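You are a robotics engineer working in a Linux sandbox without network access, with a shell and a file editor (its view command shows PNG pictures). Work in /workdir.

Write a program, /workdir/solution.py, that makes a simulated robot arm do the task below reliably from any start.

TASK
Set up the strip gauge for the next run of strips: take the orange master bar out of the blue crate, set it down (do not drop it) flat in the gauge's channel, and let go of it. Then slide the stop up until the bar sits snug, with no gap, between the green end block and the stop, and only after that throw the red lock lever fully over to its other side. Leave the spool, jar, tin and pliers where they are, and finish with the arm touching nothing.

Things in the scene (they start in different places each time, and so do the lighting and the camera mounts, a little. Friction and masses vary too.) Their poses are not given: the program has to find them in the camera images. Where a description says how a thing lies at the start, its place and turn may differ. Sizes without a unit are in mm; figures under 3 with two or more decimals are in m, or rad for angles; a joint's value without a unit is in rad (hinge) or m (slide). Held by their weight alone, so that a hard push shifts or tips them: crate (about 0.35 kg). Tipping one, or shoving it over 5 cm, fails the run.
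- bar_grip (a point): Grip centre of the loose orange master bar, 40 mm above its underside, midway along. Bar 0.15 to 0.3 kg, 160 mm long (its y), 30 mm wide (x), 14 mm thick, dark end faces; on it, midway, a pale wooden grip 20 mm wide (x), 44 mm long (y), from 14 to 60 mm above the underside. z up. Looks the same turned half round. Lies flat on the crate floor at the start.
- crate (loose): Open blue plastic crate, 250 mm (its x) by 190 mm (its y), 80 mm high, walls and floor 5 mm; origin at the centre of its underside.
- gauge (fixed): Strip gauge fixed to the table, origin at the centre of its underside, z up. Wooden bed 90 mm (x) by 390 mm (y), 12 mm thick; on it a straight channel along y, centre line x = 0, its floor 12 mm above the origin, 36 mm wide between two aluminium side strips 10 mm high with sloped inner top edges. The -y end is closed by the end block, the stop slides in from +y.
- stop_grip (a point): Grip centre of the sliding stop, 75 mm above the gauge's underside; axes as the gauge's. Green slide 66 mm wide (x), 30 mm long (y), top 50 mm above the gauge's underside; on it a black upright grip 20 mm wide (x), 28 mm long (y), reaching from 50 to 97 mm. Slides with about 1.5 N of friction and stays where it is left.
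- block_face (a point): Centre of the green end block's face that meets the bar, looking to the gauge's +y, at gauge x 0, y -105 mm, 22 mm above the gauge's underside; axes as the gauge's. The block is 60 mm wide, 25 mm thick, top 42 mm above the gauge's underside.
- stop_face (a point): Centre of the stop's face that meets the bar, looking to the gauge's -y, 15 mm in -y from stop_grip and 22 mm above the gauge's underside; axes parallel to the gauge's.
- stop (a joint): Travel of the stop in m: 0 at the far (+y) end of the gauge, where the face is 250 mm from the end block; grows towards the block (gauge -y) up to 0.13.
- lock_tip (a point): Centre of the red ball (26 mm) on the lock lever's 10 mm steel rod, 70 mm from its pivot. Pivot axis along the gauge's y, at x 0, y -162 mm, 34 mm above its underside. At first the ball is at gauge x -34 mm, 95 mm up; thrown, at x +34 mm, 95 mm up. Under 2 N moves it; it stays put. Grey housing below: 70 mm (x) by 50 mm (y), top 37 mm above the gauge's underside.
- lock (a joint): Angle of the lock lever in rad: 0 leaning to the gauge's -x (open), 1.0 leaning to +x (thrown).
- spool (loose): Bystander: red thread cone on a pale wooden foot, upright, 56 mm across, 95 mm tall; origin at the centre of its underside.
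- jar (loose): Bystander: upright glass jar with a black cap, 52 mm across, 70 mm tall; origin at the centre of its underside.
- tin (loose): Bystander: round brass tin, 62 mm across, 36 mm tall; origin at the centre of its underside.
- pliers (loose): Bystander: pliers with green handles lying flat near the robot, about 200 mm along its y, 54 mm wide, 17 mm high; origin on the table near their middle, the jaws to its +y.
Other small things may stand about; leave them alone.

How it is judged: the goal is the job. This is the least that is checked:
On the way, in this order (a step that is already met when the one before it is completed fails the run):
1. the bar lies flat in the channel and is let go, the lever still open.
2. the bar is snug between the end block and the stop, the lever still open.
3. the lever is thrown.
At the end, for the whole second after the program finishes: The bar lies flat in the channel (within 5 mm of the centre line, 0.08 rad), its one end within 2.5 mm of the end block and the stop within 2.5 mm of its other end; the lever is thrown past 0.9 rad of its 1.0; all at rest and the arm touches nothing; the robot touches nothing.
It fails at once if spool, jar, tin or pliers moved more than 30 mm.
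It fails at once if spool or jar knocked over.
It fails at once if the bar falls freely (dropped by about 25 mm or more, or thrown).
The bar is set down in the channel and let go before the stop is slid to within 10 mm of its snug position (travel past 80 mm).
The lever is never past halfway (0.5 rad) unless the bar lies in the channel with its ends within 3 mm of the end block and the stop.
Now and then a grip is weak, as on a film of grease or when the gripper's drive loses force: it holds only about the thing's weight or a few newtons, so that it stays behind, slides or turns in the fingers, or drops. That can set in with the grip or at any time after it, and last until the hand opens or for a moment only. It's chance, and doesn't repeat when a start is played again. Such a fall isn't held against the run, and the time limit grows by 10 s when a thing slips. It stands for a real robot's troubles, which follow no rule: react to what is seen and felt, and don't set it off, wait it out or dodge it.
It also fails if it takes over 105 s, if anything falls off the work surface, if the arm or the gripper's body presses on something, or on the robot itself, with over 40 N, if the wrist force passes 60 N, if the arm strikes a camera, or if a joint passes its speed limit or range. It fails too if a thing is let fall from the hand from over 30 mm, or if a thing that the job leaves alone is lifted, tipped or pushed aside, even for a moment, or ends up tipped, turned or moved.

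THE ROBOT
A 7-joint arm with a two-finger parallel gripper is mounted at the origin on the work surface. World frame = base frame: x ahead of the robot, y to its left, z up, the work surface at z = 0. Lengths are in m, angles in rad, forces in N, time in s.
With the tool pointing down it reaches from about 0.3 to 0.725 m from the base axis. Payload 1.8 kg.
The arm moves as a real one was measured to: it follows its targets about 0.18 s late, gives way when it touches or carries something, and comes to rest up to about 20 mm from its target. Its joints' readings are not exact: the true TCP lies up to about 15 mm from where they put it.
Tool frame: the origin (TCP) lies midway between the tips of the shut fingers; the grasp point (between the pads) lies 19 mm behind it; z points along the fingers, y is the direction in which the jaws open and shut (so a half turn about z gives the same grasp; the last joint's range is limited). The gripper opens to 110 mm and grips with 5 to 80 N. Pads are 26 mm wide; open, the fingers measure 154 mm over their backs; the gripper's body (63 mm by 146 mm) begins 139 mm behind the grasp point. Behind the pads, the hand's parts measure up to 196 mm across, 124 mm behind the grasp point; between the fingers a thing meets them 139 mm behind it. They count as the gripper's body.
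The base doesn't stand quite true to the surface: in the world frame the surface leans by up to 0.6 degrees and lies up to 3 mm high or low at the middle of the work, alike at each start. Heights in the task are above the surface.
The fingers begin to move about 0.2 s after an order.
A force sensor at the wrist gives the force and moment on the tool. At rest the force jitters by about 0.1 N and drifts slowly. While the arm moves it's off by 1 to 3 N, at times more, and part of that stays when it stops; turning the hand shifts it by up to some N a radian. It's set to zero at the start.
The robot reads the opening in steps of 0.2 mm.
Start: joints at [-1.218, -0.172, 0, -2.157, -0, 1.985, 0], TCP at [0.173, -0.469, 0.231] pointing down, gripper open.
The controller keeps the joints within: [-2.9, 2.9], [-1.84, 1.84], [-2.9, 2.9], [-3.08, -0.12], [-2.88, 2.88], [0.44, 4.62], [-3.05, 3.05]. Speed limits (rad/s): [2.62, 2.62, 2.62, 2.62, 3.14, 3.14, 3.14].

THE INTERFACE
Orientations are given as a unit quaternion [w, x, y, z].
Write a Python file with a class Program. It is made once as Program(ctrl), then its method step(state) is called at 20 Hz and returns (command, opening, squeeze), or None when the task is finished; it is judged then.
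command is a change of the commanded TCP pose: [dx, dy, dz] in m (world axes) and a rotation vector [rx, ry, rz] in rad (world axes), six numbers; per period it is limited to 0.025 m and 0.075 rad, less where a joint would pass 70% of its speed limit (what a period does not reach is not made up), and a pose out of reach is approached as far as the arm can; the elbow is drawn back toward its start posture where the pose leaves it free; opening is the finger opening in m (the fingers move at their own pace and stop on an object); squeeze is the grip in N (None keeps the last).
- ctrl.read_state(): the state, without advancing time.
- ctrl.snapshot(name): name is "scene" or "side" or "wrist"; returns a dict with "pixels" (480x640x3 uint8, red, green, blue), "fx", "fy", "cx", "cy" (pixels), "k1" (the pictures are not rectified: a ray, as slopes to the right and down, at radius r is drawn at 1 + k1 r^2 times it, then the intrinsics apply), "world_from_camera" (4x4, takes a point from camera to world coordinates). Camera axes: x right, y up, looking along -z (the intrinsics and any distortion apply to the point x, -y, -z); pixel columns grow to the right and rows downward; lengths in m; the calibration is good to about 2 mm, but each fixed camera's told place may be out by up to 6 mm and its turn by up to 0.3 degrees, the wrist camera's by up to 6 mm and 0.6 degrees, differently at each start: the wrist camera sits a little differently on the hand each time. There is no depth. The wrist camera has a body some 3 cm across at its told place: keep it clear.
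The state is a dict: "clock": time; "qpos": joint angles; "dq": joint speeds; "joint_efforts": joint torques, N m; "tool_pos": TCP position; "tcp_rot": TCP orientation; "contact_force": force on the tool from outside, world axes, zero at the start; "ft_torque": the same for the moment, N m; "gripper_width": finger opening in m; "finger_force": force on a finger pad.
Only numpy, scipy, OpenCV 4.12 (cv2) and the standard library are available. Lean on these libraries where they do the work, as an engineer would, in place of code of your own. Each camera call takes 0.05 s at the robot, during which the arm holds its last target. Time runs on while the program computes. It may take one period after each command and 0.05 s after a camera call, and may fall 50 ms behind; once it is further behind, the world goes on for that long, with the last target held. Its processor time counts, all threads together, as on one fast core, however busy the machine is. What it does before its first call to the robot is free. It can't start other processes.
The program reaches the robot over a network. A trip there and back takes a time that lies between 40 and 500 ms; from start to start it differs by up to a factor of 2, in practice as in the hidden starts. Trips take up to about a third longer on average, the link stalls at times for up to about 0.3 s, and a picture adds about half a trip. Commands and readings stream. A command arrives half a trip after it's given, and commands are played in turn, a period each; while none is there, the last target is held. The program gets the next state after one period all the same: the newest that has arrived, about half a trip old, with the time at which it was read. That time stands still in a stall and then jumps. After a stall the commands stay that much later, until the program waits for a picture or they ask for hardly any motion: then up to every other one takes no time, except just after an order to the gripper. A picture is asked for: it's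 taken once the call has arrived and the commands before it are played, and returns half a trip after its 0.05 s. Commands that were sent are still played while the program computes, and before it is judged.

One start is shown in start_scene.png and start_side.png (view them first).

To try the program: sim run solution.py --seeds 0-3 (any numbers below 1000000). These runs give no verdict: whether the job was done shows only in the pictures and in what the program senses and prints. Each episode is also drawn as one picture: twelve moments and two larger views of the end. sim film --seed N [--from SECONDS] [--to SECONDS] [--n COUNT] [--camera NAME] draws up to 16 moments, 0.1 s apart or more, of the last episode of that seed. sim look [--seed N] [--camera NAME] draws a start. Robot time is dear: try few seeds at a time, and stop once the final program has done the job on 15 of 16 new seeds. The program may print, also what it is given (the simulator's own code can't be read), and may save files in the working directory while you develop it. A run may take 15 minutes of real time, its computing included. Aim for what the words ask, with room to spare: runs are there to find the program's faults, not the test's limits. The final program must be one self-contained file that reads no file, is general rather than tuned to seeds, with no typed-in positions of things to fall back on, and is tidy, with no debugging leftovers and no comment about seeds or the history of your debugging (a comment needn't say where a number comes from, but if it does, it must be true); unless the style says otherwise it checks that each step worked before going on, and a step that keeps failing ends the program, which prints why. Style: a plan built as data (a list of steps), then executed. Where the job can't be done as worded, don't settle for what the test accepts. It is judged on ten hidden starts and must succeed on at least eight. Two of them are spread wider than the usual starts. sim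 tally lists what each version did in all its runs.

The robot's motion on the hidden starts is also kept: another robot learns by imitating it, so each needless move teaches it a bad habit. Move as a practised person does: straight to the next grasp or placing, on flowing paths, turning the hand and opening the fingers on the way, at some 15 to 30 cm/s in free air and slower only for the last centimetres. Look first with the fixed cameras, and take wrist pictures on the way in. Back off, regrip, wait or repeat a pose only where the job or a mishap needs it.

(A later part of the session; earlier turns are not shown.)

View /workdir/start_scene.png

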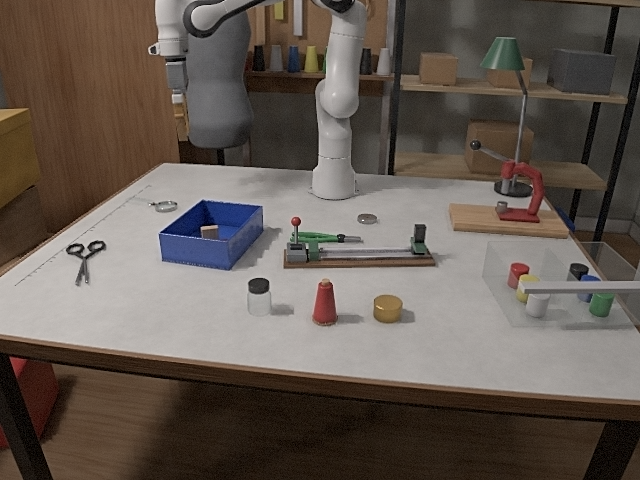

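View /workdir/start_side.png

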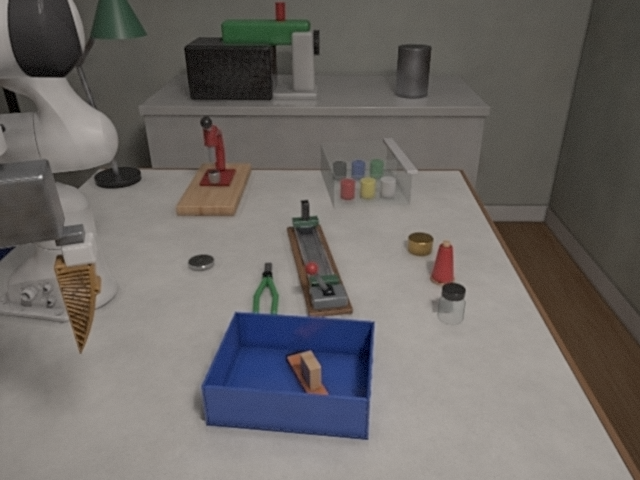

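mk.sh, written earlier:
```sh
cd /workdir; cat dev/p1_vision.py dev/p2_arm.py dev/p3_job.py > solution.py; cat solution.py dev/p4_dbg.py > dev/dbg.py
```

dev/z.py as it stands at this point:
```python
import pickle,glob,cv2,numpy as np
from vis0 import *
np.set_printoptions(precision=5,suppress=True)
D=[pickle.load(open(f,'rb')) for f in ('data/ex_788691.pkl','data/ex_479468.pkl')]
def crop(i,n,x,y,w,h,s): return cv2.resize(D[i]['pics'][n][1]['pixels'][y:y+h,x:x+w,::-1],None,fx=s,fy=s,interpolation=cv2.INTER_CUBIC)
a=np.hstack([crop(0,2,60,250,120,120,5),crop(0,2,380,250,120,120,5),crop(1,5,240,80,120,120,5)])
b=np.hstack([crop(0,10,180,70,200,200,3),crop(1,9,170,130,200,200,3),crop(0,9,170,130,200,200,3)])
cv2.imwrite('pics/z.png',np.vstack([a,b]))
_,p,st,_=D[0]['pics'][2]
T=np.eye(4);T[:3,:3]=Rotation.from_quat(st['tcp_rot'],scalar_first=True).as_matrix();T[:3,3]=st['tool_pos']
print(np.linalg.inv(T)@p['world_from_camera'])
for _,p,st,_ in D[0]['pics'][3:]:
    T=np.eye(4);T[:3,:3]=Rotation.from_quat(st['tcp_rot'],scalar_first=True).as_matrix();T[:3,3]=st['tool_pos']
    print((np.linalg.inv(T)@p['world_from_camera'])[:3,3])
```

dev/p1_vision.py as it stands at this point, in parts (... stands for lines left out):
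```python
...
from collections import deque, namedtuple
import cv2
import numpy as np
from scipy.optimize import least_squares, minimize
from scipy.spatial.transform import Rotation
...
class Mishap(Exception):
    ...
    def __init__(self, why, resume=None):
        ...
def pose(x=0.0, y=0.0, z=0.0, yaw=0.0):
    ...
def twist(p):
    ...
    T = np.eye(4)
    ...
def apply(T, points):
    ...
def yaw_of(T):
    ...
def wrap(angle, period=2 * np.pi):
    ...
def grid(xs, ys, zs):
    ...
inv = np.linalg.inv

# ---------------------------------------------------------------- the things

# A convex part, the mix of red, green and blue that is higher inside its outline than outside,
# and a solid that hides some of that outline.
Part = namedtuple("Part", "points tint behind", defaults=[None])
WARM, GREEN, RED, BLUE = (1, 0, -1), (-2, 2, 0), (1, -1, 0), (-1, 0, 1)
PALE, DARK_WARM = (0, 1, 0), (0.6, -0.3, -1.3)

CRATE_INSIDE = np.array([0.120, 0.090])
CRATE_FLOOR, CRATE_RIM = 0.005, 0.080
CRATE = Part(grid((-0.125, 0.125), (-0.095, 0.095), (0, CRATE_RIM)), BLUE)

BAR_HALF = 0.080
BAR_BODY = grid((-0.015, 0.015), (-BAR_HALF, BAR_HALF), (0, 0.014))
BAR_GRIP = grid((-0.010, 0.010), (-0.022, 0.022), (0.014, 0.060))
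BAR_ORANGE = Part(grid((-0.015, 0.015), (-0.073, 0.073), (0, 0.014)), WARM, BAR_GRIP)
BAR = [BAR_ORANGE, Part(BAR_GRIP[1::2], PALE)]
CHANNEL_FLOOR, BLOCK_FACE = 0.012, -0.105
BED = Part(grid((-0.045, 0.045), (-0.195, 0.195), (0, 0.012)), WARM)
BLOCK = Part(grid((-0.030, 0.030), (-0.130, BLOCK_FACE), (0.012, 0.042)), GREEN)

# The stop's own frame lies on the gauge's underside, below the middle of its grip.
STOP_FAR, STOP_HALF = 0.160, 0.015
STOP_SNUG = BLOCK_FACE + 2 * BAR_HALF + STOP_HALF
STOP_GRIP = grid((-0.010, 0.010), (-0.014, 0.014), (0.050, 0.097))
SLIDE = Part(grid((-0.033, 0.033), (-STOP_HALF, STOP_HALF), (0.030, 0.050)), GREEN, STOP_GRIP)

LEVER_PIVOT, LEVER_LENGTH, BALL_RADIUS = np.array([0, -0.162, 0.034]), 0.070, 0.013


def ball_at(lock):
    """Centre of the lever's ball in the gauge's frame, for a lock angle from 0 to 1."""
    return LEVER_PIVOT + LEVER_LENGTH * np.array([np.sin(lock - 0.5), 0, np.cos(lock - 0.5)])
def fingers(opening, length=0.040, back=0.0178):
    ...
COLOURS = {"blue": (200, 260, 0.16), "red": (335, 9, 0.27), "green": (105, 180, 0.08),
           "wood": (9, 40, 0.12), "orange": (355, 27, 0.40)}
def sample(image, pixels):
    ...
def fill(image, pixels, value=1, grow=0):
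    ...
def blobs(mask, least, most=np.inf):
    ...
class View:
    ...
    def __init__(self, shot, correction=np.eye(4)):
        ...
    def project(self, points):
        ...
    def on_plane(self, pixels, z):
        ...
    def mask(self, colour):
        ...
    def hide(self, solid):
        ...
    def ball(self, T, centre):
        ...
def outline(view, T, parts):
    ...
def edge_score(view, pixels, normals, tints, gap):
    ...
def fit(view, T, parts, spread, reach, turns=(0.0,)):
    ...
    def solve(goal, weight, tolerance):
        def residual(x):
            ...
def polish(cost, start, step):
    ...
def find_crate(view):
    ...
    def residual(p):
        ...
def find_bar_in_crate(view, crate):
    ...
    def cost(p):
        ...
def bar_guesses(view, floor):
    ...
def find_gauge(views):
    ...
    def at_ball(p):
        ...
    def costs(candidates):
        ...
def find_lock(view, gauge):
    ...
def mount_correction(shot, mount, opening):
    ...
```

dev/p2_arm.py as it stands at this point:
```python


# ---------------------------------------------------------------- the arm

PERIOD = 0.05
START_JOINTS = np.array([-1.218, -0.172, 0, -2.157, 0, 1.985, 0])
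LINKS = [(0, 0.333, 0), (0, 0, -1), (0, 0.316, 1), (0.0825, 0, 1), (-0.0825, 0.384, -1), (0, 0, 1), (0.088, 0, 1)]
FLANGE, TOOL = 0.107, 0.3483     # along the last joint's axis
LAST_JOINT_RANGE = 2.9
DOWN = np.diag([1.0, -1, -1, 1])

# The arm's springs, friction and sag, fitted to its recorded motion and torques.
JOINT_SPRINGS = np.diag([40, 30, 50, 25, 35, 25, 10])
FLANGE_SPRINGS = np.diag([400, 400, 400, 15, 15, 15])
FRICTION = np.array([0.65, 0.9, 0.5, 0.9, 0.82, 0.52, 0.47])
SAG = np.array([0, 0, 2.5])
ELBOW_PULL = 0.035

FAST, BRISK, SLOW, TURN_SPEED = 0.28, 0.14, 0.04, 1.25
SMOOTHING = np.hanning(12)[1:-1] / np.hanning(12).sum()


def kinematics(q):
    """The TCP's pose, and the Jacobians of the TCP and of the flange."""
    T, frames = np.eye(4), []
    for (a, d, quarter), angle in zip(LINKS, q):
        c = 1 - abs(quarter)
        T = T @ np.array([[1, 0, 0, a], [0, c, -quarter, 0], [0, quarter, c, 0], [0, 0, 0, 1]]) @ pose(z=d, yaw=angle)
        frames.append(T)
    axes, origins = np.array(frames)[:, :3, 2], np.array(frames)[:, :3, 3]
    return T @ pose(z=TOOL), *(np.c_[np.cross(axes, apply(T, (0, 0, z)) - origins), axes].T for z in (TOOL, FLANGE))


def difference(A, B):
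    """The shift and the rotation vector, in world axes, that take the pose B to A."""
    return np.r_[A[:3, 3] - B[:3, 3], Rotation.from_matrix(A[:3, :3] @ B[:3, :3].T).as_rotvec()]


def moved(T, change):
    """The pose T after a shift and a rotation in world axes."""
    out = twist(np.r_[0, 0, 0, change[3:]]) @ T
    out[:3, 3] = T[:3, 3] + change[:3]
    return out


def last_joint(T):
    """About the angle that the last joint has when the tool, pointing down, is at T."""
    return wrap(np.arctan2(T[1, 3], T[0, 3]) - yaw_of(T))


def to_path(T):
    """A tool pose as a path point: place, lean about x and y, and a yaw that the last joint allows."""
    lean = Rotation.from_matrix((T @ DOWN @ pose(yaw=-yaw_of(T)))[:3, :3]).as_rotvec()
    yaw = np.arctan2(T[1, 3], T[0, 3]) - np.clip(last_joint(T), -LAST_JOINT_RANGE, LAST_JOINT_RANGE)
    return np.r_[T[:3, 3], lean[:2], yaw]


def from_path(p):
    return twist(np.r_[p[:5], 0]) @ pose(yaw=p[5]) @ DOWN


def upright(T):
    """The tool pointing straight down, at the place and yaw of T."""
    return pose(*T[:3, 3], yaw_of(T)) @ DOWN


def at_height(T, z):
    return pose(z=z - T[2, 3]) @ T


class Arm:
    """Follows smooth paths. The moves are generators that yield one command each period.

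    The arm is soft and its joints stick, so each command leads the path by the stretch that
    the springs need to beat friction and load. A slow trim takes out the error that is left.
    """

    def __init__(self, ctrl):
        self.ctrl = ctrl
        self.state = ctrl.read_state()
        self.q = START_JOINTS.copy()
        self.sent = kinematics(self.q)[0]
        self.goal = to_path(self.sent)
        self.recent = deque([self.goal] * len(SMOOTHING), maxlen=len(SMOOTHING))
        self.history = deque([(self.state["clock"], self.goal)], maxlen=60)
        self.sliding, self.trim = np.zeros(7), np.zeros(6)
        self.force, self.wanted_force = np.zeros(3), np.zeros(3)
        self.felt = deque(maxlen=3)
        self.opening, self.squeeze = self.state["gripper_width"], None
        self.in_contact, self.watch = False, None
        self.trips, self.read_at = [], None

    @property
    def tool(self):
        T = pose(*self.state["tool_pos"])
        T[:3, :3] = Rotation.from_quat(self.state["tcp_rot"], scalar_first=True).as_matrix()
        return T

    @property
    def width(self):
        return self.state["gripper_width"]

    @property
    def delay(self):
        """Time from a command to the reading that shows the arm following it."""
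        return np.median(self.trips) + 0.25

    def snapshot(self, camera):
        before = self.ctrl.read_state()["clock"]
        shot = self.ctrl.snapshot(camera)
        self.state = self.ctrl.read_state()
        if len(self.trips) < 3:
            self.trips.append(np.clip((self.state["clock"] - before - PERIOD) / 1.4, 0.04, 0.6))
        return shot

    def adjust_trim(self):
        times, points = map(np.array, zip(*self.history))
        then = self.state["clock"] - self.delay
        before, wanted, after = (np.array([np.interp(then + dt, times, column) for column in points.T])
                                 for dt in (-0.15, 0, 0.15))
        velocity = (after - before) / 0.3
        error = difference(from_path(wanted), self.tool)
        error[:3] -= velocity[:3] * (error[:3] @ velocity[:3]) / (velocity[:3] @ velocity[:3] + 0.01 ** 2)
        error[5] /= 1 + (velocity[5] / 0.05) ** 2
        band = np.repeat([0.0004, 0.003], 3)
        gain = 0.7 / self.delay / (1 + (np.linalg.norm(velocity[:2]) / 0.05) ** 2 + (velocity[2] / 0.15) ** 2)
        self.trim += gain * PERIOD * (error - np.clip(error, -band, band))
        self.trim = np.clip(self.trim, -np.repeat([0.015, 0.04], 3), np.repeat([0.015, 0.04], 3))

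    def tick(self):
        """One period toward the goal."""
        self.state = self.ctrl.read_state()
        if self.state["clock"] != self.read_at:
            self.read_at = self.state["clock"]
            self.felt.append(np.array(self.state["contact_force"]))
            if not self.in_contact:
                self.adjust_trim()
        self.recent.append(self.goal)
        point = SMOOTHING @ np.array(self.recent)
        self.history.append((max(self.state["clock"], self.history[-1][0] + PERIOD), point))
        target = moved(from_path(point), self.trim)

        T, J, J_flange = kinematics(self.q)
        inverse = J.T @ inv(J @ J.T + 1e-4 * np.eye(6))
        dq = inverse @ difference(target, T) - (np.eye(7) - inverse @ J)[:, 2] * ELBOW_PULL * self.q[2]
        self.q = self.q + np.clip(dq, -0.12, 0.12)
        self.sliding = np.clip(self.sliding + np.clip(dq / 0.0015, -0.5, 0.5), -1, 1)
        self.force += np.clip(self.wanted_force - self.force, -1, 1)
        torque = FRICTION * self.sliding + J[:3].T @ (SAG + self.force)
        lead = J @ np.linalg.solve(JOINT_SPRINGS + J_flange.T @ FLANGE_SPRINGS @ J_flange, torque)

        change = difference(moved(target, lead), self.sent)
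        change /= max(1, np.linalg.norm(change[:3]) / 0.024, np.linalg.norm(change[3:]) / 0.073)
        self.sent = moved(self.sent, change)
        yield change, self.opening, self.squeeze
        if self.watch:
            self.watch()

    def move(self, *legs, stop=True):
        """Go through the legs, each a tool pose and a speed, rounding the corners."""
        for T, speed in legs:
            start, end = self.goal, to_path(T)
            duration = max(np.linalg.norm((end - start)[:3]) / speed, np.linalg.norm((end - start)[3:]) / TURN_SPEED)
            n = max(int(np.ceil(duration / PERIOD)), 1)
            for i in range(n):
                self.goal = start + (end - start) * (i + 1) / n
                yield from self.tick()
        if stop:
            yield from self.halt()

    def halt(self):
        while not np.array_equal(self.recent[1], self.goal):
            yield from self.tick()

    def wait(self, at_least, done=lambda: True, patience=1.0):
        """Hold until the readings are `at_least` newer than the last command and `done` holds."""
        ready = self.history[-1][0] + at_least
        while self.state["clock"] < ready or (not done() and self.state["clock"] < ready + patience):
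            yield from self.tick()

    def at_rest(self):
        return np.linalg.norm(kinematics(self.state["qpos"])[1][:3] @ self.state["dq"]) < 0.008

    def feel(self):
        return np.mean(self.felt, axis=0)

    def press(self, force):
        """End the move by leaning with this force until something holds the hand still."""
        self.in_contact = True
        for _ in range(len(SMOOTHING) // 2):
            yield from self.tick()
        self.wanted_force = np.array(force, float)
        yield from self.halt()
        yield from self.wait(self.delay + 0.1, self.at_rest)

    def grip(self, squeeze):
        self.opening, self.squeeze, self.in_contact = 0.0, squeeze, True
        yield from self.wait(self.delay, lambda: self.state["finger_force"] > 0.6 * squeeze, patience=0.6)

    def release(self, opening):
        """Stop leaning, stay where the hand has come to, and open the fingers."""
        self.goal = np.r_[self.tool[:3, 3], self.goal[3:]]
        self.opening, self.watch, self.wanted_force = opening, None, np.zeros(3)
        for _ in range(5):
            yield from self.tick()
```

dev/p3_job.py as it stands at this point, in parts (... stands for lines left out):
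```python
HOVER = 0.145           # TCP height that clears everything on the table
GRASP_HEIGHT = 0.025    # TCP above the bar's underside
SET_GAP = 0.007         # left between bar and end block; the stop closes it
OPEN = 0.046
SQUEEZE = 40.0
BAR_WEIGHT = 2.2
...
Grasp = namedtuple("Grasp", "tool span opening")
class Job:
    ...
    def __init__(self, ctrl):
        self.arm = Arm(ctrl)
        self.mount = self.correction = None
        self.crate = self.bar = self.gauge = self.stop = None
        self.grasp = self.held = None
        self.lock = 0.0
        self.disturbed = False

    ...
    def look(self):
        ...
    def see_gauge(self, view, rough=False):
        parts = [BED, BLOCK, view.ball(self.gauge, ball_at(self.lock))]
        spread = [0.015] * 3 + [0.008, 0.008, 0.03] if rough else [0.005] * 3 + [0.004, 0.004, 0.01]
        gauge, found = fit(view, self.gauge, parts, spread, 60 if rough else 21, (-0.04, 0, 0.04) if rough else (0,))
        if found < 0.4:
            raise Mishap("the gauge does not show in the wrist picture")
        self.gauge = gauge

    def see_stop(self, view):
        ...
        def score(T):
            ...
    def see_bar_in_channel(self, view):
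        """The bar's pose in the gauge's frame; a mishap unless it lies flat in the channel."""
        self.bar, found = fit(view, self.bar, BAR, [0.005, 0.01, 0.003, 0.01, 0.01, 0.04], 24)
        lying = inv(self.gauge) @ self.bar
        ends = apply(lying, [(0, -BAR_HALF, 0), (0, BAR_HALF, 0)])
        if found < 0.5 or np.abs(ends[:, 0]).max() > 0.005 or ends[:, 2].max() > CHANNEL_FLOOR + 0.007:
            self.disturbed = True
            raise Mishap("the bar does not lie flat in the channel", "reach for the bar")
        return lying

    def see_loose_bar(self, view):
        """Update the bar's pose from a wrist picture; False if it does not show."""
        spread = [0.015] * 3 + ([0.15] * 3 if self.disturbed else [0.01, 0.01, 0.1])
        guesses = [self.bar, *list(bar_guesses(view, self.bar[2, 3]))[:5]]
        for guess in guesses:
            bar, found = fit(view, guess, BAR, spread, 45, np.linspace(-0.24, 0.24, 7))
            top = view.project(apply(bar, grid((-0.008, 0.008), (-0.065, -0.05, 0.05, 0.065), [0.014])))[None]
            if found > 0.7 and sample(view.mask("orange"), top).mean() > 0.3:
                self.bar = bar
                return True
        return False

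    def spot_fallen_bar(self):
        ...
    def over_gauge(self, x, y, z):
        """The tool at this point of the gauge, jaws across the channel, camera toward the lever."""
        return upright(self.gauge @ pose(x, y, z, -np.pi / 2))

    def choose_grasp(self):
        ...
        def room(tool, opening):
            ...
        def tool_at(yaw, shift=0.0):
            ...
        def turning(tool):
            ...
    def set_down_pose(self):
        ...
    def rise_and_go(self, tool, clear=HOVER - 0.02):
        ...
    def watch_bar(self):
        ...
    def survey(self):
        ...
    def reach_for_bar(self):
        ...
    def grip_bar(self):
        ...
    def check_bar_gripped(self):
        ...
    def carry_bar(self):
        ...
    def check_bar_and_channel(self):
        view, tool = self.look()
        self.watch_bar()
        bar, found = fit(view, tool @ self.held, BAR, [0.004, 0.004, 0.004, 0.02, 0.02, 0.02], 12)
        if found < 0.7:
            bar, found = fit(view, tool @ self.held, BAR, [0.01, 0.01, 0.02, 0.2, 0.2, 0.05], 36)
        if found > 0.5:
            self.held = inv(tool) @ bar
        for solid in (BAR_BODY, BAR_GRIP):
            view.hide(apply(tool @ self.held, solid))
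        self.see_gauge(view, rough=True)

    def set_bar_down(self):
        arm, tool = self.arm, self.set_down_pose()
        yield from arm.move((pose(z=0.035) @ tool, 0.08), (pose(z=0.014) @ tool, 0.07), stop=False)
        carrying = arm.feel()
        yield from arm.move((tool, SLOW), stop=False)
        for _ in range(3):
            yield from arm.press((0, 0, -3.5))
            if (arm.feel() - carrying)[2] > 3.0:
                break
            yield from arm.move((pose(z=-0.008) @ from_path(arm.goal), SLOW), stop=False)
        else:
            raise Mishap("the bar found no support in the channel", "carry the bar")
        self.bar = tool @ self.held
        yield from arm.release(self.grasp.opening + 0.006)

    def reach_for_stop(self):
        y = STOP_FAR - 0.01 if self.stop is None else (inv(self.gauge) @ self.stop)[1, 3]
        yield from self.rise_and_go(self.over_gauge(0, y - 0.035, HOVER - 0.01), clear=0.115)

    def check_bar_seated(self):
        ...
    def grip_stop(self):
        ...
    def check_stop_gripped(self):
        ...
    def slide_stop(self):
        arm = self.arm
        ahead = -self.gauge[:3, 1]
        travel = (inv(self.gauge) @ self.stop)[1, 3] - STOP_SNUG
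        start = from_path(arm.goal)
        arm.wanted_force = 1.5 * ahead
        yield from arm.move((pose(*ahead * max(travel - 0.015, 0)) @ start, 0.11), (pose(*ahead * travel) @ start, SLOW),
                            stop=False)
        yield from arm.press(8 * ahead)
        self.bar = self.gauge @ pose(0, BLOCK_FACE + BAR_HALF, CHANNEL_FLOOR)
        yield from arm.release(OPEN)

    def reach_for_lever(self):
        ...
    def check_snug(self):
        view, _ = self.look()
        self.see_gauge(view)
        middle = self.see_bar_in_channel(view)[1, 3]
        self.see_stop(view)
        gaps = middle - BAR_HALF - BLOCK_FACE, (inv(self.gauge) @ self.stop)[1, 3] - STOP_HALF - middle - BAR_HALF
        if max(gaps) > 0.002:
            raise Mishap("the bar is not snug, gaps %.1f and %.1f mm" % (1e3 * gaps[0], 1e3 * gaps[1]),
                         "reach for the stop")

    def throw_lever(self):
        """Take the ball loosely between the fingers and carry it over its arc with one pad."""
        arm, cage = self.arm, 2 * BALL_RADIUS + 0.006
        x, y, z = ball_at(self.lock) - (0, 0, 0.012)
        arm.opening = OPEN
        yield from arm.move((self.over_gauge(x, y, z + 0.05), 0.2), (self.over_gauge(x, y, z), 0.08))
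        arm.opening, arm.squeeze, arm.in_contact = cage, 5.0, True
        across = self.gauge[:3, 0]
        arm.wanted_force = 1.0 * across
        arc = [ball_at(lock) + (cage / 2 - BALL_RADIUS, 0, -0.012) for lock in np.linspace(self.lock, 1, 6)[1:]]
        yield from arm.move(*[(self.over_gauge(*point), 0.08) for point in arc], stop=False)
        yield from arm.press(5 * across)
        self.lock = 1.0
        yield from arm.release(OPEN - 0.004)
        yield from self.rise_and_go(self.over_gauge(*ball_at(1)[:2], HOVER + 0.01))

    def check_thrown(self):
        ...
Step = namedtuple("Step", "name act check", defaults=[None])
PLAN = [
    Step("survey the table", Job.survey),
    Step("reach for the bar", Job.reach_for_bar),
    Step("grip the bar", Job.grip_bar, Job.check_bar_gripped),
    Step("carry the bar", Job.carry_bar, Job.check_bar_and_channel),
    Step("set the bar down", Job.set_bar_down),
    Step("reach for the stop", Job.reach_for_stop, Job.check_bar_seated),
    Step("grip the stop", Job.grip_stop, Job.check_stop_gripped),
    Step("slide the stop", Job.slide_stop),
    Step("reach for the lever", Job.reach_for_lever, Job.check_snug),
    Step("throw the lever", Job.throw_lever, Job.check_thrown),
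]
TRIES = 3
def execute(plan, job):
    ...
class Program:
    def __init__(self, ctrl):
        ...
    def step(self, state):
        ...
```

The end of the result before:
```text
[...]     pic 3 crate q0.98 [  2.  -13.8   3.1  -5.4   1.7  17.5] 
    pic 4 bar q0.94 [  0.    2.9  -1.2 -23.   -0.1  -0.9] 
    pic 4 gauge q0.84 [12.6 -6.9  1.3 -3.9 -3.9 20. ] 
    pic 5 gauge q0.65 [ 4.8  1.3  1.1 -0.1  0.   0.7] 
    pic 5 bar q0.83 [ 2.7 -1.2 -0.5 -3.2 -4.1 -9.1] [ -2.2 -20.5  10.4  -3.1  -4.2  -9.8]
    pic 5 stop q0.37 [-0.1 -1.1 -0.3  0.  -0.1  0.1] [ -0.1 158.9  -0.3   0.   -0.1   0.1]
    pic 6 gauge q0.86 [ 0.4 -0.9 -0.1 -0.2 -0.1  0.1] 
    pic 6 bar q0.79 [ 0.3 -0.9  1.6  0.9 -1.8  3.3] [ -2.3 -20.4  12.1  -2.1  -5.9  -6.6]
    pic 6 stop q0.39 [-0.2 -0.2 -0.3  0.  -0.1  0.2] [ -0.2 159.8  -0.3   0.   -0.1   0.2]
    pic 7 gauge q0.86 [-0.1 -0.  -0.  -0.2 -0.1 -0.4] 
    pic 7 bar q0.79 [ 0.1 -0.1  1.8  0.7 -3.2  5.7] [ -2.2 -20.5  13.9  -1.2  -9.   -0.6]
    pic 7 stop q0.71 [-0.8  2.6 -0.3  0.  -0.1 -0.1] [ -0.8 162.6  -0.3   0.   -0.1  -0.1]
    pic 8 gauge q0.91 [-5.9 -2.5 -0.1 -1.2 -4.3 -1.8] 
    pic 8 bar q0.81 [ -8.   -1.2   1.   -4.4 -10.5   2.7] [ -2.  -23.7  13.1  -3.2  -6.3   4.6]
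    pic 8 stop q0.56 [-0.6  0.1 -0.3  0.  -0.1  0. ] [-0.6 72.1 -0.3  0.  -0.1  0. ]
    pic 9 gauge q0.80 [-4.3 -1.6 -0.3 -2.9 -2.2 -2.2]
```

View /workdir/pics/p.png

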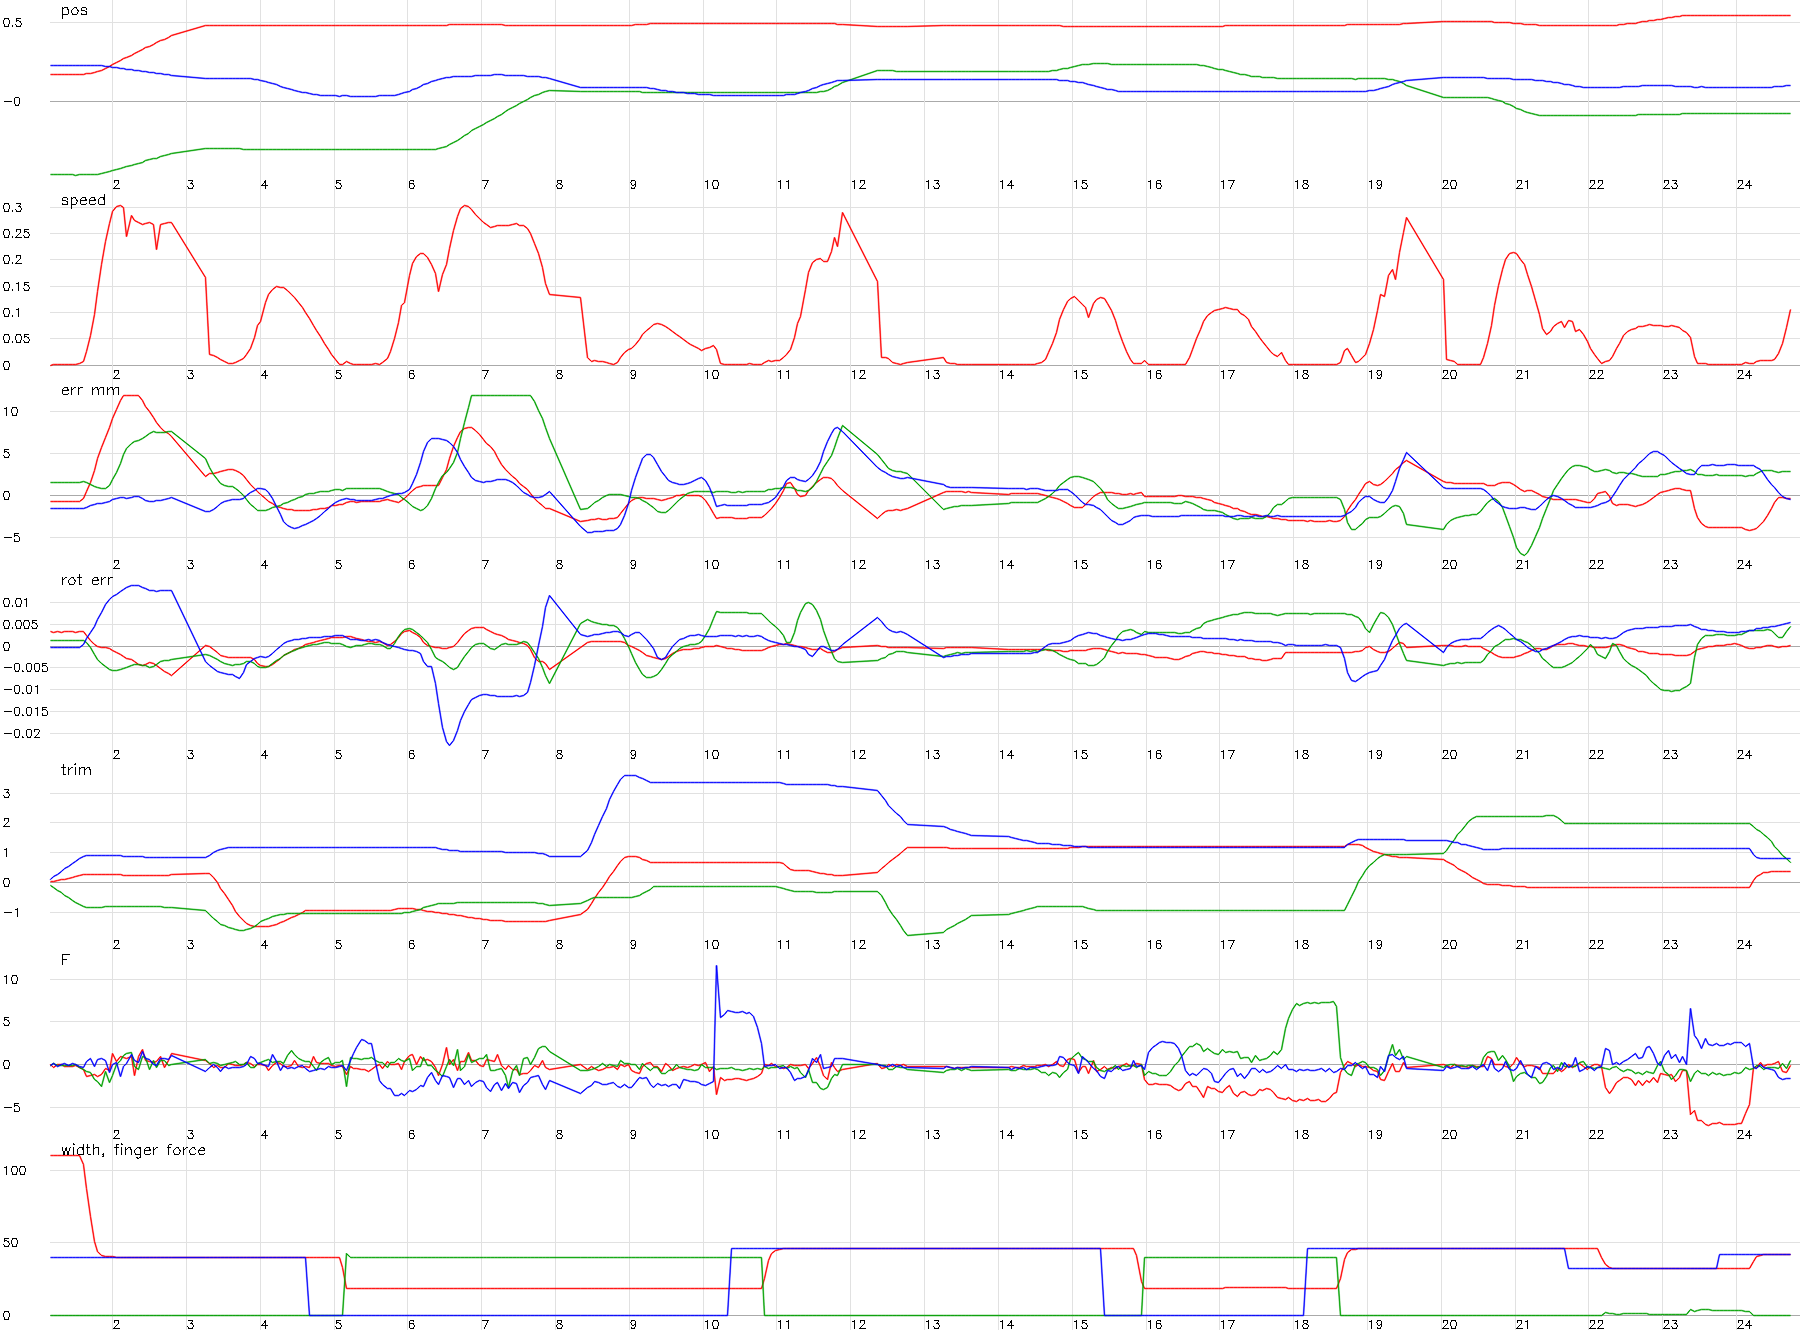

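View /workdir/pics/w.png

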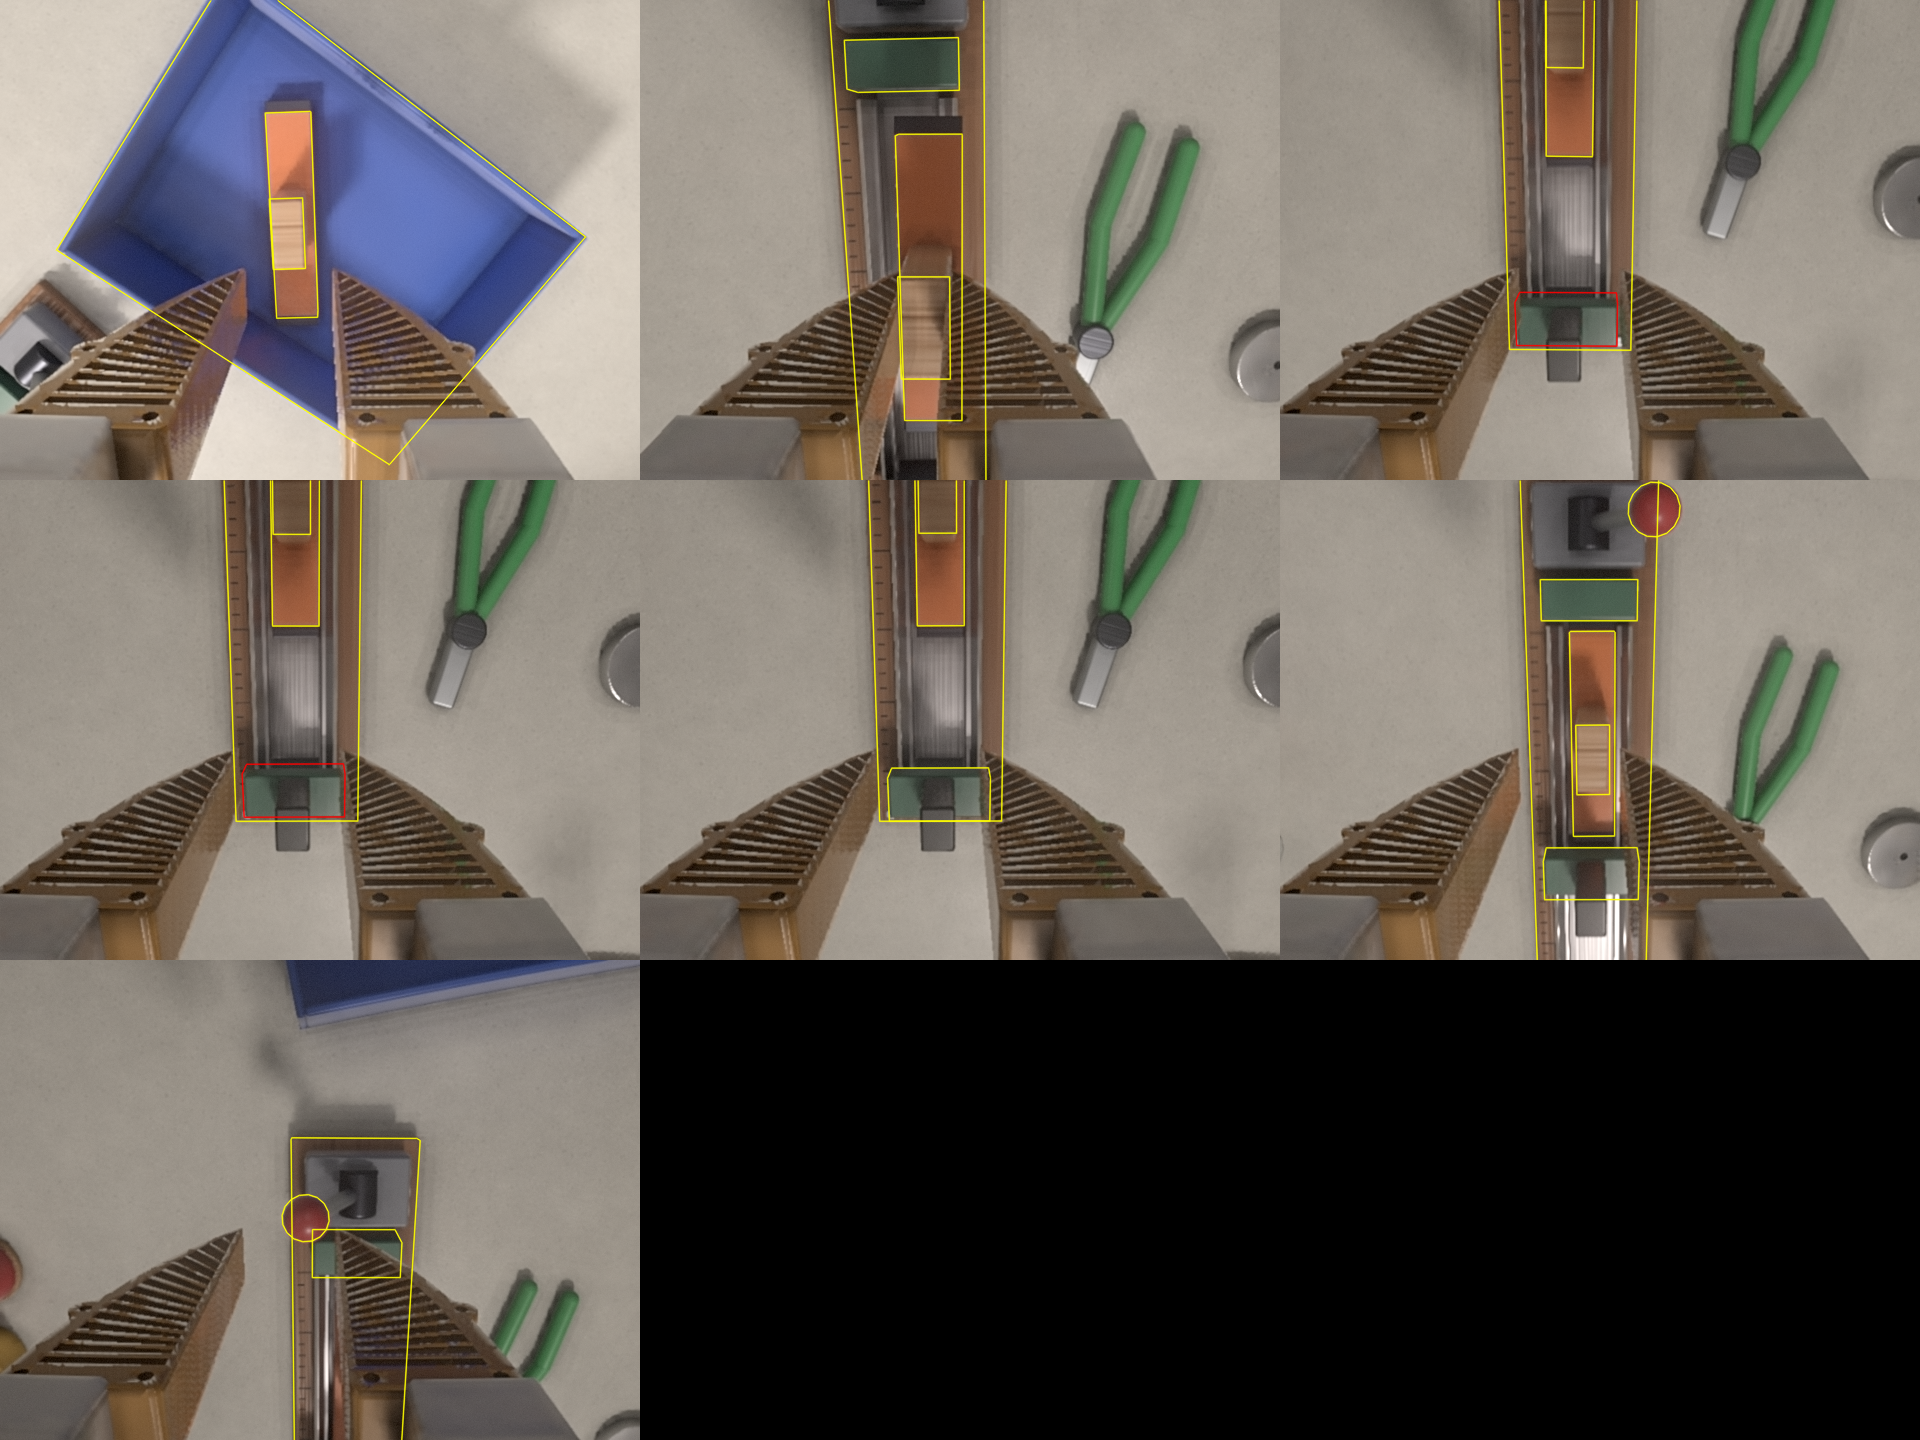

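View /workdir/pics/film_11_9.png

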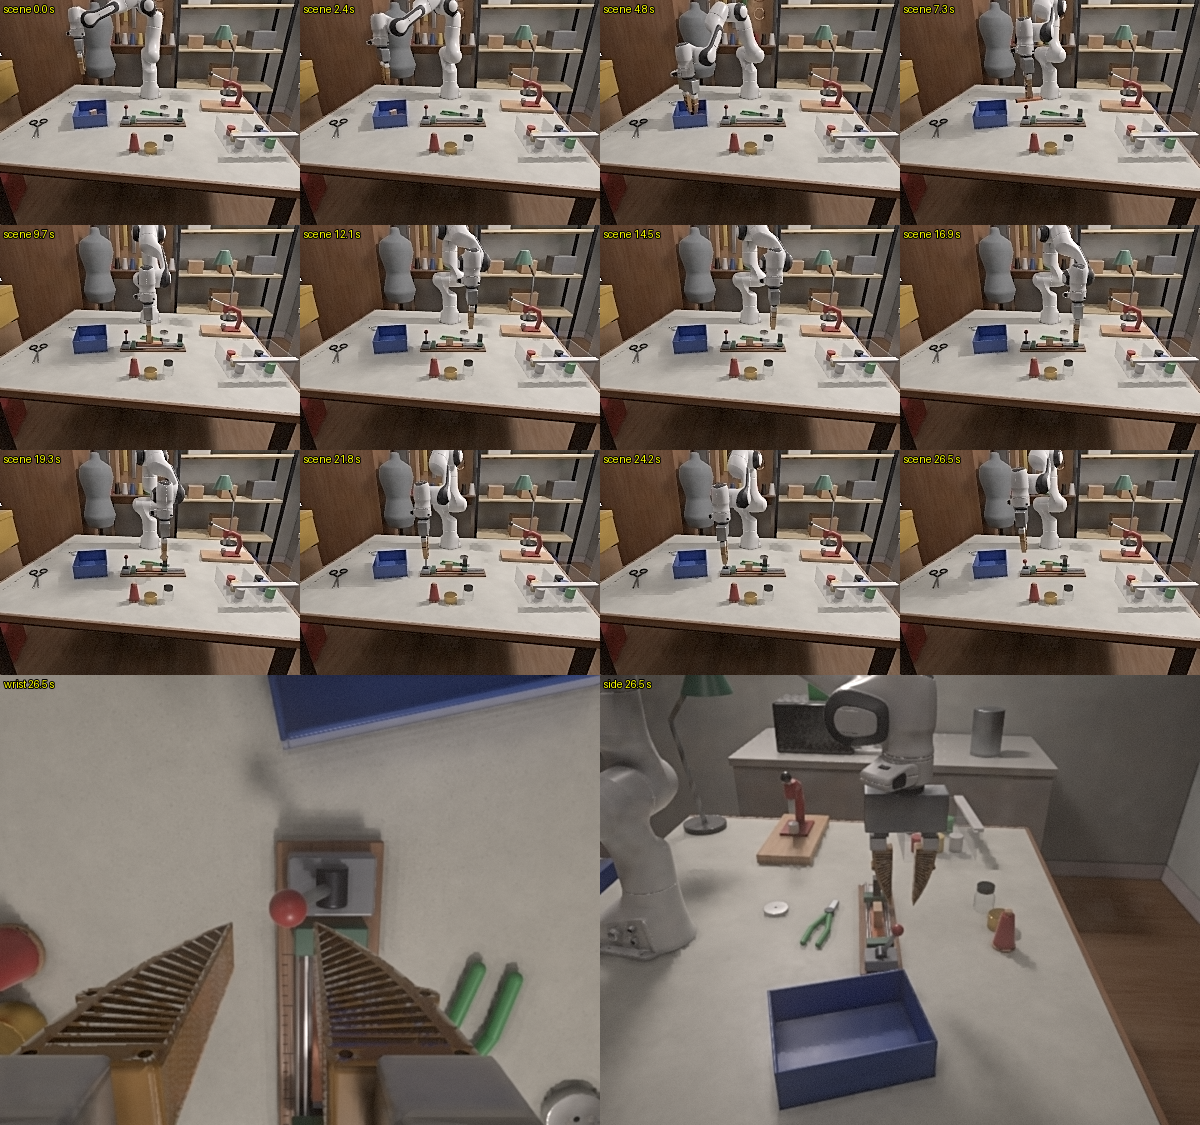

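```bash
cd /workdir; cat > dev/z.py <<'E'
import pickle,glob,cv2,numpy as np
d=pickle.load(open('data/r456525.pkl','rb'))
def crop(n,x,y,w,h,s): return cv2.resize(d['pics'][n][1]['pixels'][y:y+h,x:x+w,::-1],None,fx=s,fy=s,interpolation=cv2.INTER_CUBIC)
a=[crop(7,215,260,150,150,4),crop(8,240,320,150,150,4),crop(8,240,70,150,150,4)]
b=[np.clip(128+8*cv2.GaussianBlur(x[...,1].astype(float)-x[...,2],(0,0),3),0,255).astype(np.uint8)[...,None].repeat(3,2) for x in a]
cv2.imwrite('pics/z.png',np.vstack([np.hstack(a),np.hstack(b)]))
E
python3 dev/z.py
```

View /workdir/pics/z.png

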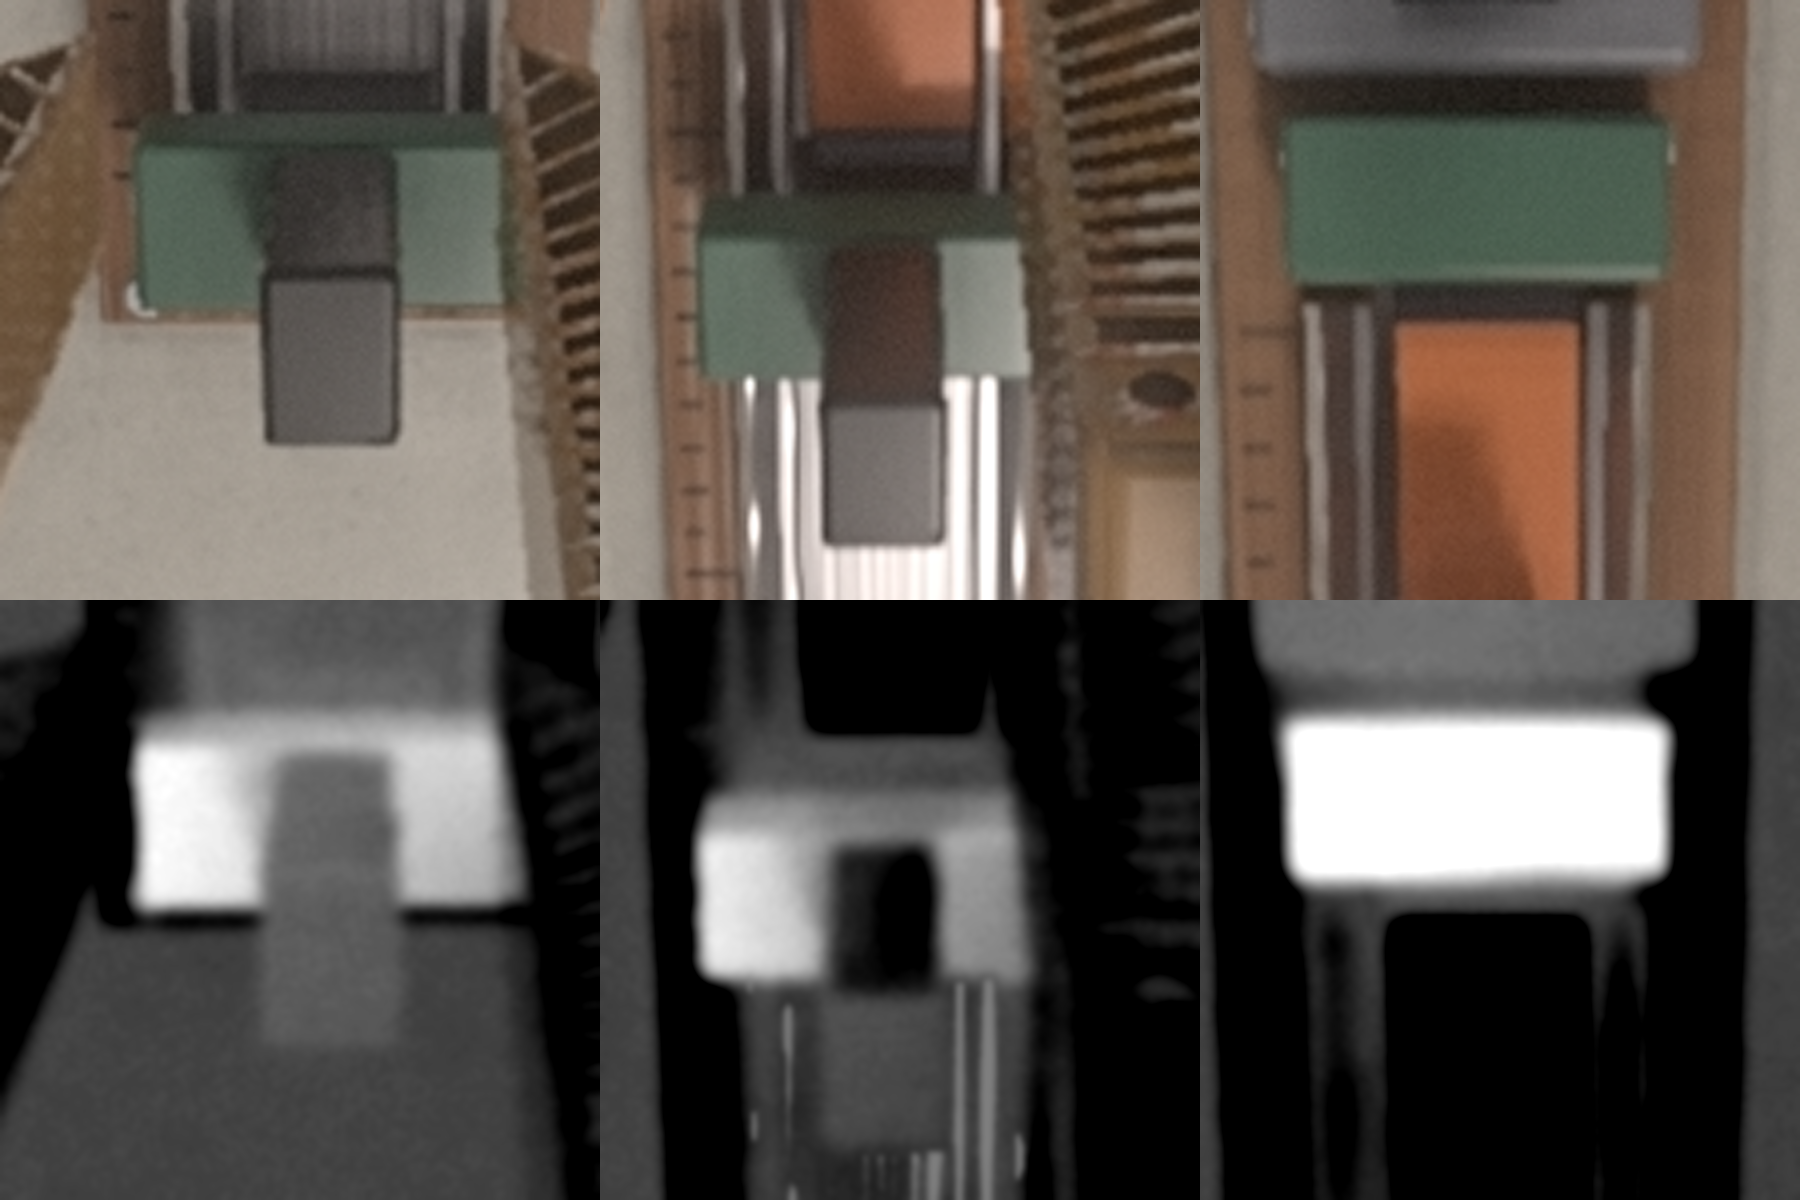

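```bash
cd /workdir; cat > dev/ed.py <<'E'
class F:
    def __init__(s,p): s.p='/workdir/dev/'+p; s.s=open(s.p).read()
    def __enter__(s): return s
    def __exit__(s,e,*a):
        if e is None: open(s.p,'w').write(s.s)
    def rep(s,a,b):
        assert a in s.s,a
        s.s=s.s.replace(a,b)
    def between(s,a,b,new):
        i=s.s.index(a); j=s.s.index(b,i); s.s=s.s[:i]+new+s.s[j:]
E
cd dev; python3 - <<'E'
from ed import F
with F('p1_vision.py') as f:
    f.rep("(0.030, 0.050)), GREEN, STOP_GRIP)\n","(0.036, 0.050)), GREEN, STOP_GRIP)\nSTOP = [SLIDE, Part(STOP_GRIP, DARK)]\n")
    f.rep("PALE, DARK_WARM = (0, 1, 0), (0.6","PALE, DARK, DARK_WARM = (0, 1, 0), (0, -1, 0), (0.6")
with F('p2_arm.py') as f:
    f.rep("+ 0.25\n","+ 0.21\n")
    f.between("        before, wanted, after =","        band =",'''        long_before, before, wanted, after = (np.array([np.interp(then + dt, times, column) for column in points.T])
                                              for dt in (-0.5, -0.15, 0, 0.15))
        velocity = (after - before) / 0.3
        lately = np.maximum(np.abs(velocity), np.abs(wanted - long_before) / 0.5)
        error = difference(from_path(wanted), self.tool)
        error[:3] -= velocity[:3] * (error[:3] @ velocity[:3]) / (velocity[:3] @ velocity[:3] + 0.01 ** 2)
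        error[2] /= 1 + (lately[2] / 0.03) ** 2
        error[5] /= 1 + (lately[5] / 0.05) ** 2
''')
    f.rep("gain = 0.7 / self.delay / (1 + (np.linalg.norm(velocity[:2]) / 0.05) ** 2 + (velocity[2] / 0.15) ** 2)","gain = 0.6 / self.delay / (1 + np.sum((lately[:3] / (0.025, 0.025, 0.12)) ** 2))")
    f.between("    def press(","    def grip(",'''    def press(self, direction, force, lean=0.0):
        """End the move against something; True once it pushes back with `force` and all is still.

        lean: a force to add along the direction as the move ends.
        """
        def blocked():
            return (self.unloaded - self.feel()) @ direction > force and self.at_rest()

        for _ in range(len(SMOOTHING) // 2):
            yield from self.tick()
        self.wanted_force = self.wanted_force + lean * np.array(direction)
        yield from self.halt()
        yield from self.wait(0, blocked, patience=self.delay + 0.6)
        return blocked()

    def expect_contact(self):
        """Stop trimming, and note what the force sensor reads before the contact."""
        self.in_contact, self.unloaded = True, self.feel()

''')
    f.rep("        self.opening, self.squeeze, self.in_contact = 0.0, squeeze, True\n","        self.expect_contact()\n        self.opening, self.squeeze = 0.0, squeeze\n")
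    f.rep("self.in_contact, self.watch = False, None","self.in_contact, self.unloaded, self.watch = False, np.zeros(3), None")
with F('p3_job.py') as f:
    f.rep("[SLIDE]","STOP")
    f.rep("[0.004, 0.004, 0.004, 0.02, 0.02, 0.02]","[0.003, 0.003, 0.004, 0.004, 0.004, 0.02]")
    f.rep("else [0.01, 0.01, 0.1])","else [0.004, 0.004, 0.1])")
    f.rep("[0.005, 0.01, 0.003, 0.01, 0.01, 0.04]","[0.005, 0.01, 0.002, 0.003, 0.003, 0.04]")
    f.between("        carrying = arm.feel()","        self.bar = tool @ self.held",'''        arm.expect_contact()
        for depth in (0.008, 0.016, 0.024):
            yield from arm.move((pose(z=-depth) @ tool, SLOW), stop=False)
            if (yield from arm.press((0, 0, -1), 3.3)):
                break
        else:
            raise Mishap("the bar found no support in the channel", "carry the bar")
''')
    f.rep("        yield from arm.press(8 * ahead)\n","        self.pushed_home = yield from arm.press(ahead, 5.5, lean=7.0)\n")
    f.rep("        self.disturbed = False\n","        self.disturbed = self.pushed_home = False\n        self.seen_from, self.skew = 0.0, 0.0\n")
    f.rep("if max(gaps) > 0.002:","if max(gaps) > (0.0025 if self.pushed_home else 0.001):")
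    f.rep("        arm.opening, arm.squeeze, arm.in_contact = cage, 5.0, True\n","        arm.expect_contact()\n        arm.opening, arm.squeeze = cage, 5.0\n")
    f.rep("arm.press(5 * across)","arm.press(across, 4.0, lean=4.5)")
    f.rep('''        self.gauge = gauge

''','''        # Errors of the joint readings make the gauge seem to drift sideways as the hand goes along it.
        y = (inv(gauge) @ self.arm.tool)[1, 3]
        if not rough and abs(y - self.seen_from) > 0.1:
            drift = apply(inv(self.gauge) @ gauge, (0, y, 0))[0]
            self.skew = np.clip(drift / (y - self.seen_from), -0.05, 0.05)
        self.gauge, self.seen_from = gauge, y

''')
    f.rep("self.gauge @ pose(x, y, z, -np.pi / 2)","self.gauge @ pose(x + self.skew * (y - self.seen_from), y, z, -np.pi / 2)")
    f.rep("ahead = -self.gauge[:3, 1]","ahead = -self.gauge[:3, :2] @ (self.skew, 1)")
    f.rep("y - 0.035, HOVER - 0.01","y - 0.02, HOVER - 0.005")
    f.rep("[0.005] * 3 + [0.004, 0.004, 0.01]","[0.006, 0.004, 0.003, 0.004, 0.004, 0.01]")
E
cd ..; sh dev/mk.sh; sim run dev/dbg.py --seeds 8,10,13,20
```

```text
seed 8: ran (25.89 s, 0.5 s of it while the program computed)
  peaks (forces smoothed over 0.04 s; joint_speed as a share of its limit): {'wrist_N': 11.01, 'joint_speed': 0.45}
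  printed:
    Done: the bar lies snug in the channel and the lever is thrown.
    /workdir/data/r447166.pkl
seed 10: ran (25.13 s, 0.6 s of it while the program computed)
  peaks (forces smoothed over 0.04 s; joint_speed as a share of its limit): {'wrist_N': 8.06, 'joint_speed': 0.45}
  printed:
    Done: the bar lies snug in the channel and the lever is thrown.
    /workdir/data/r101579.pkl
seed 13: ran (24.74 s, 0.47 s of it while the program computed)
  peaks (forces smoothed over 0.04 s; joint_speed as a share of its limit): {'wrist_N': 8.06, 'joint_speed': 0.35}
  printed:
    Done: the bar lies snug in the channel and the lever is thrown.
    /workdir/data/r651497.pkl
seed 20: ran (25.49 s, 0.6 s of it while the program computed)
  peaks (forces smoothed over 0.04 s; joint_speed as a share of its limit): {'wrist_N': 11.08, 'joint_speed': 0.45}
  printed:
    Done: the bar lies snug in the channel and the lever is thrown.
    /workdir/data/r657164.pkl
seed 8 drawn, picture: /workdir/pics/film_15_8.png
seed 10 drawn, picture: /workdir/pics/film_15_10.png
seed 13 drawn, picture: /workdir/pics/film_15_13.png
seed 20 drawn, picture: /workdir/pics/film_15_20.png
4 run
```

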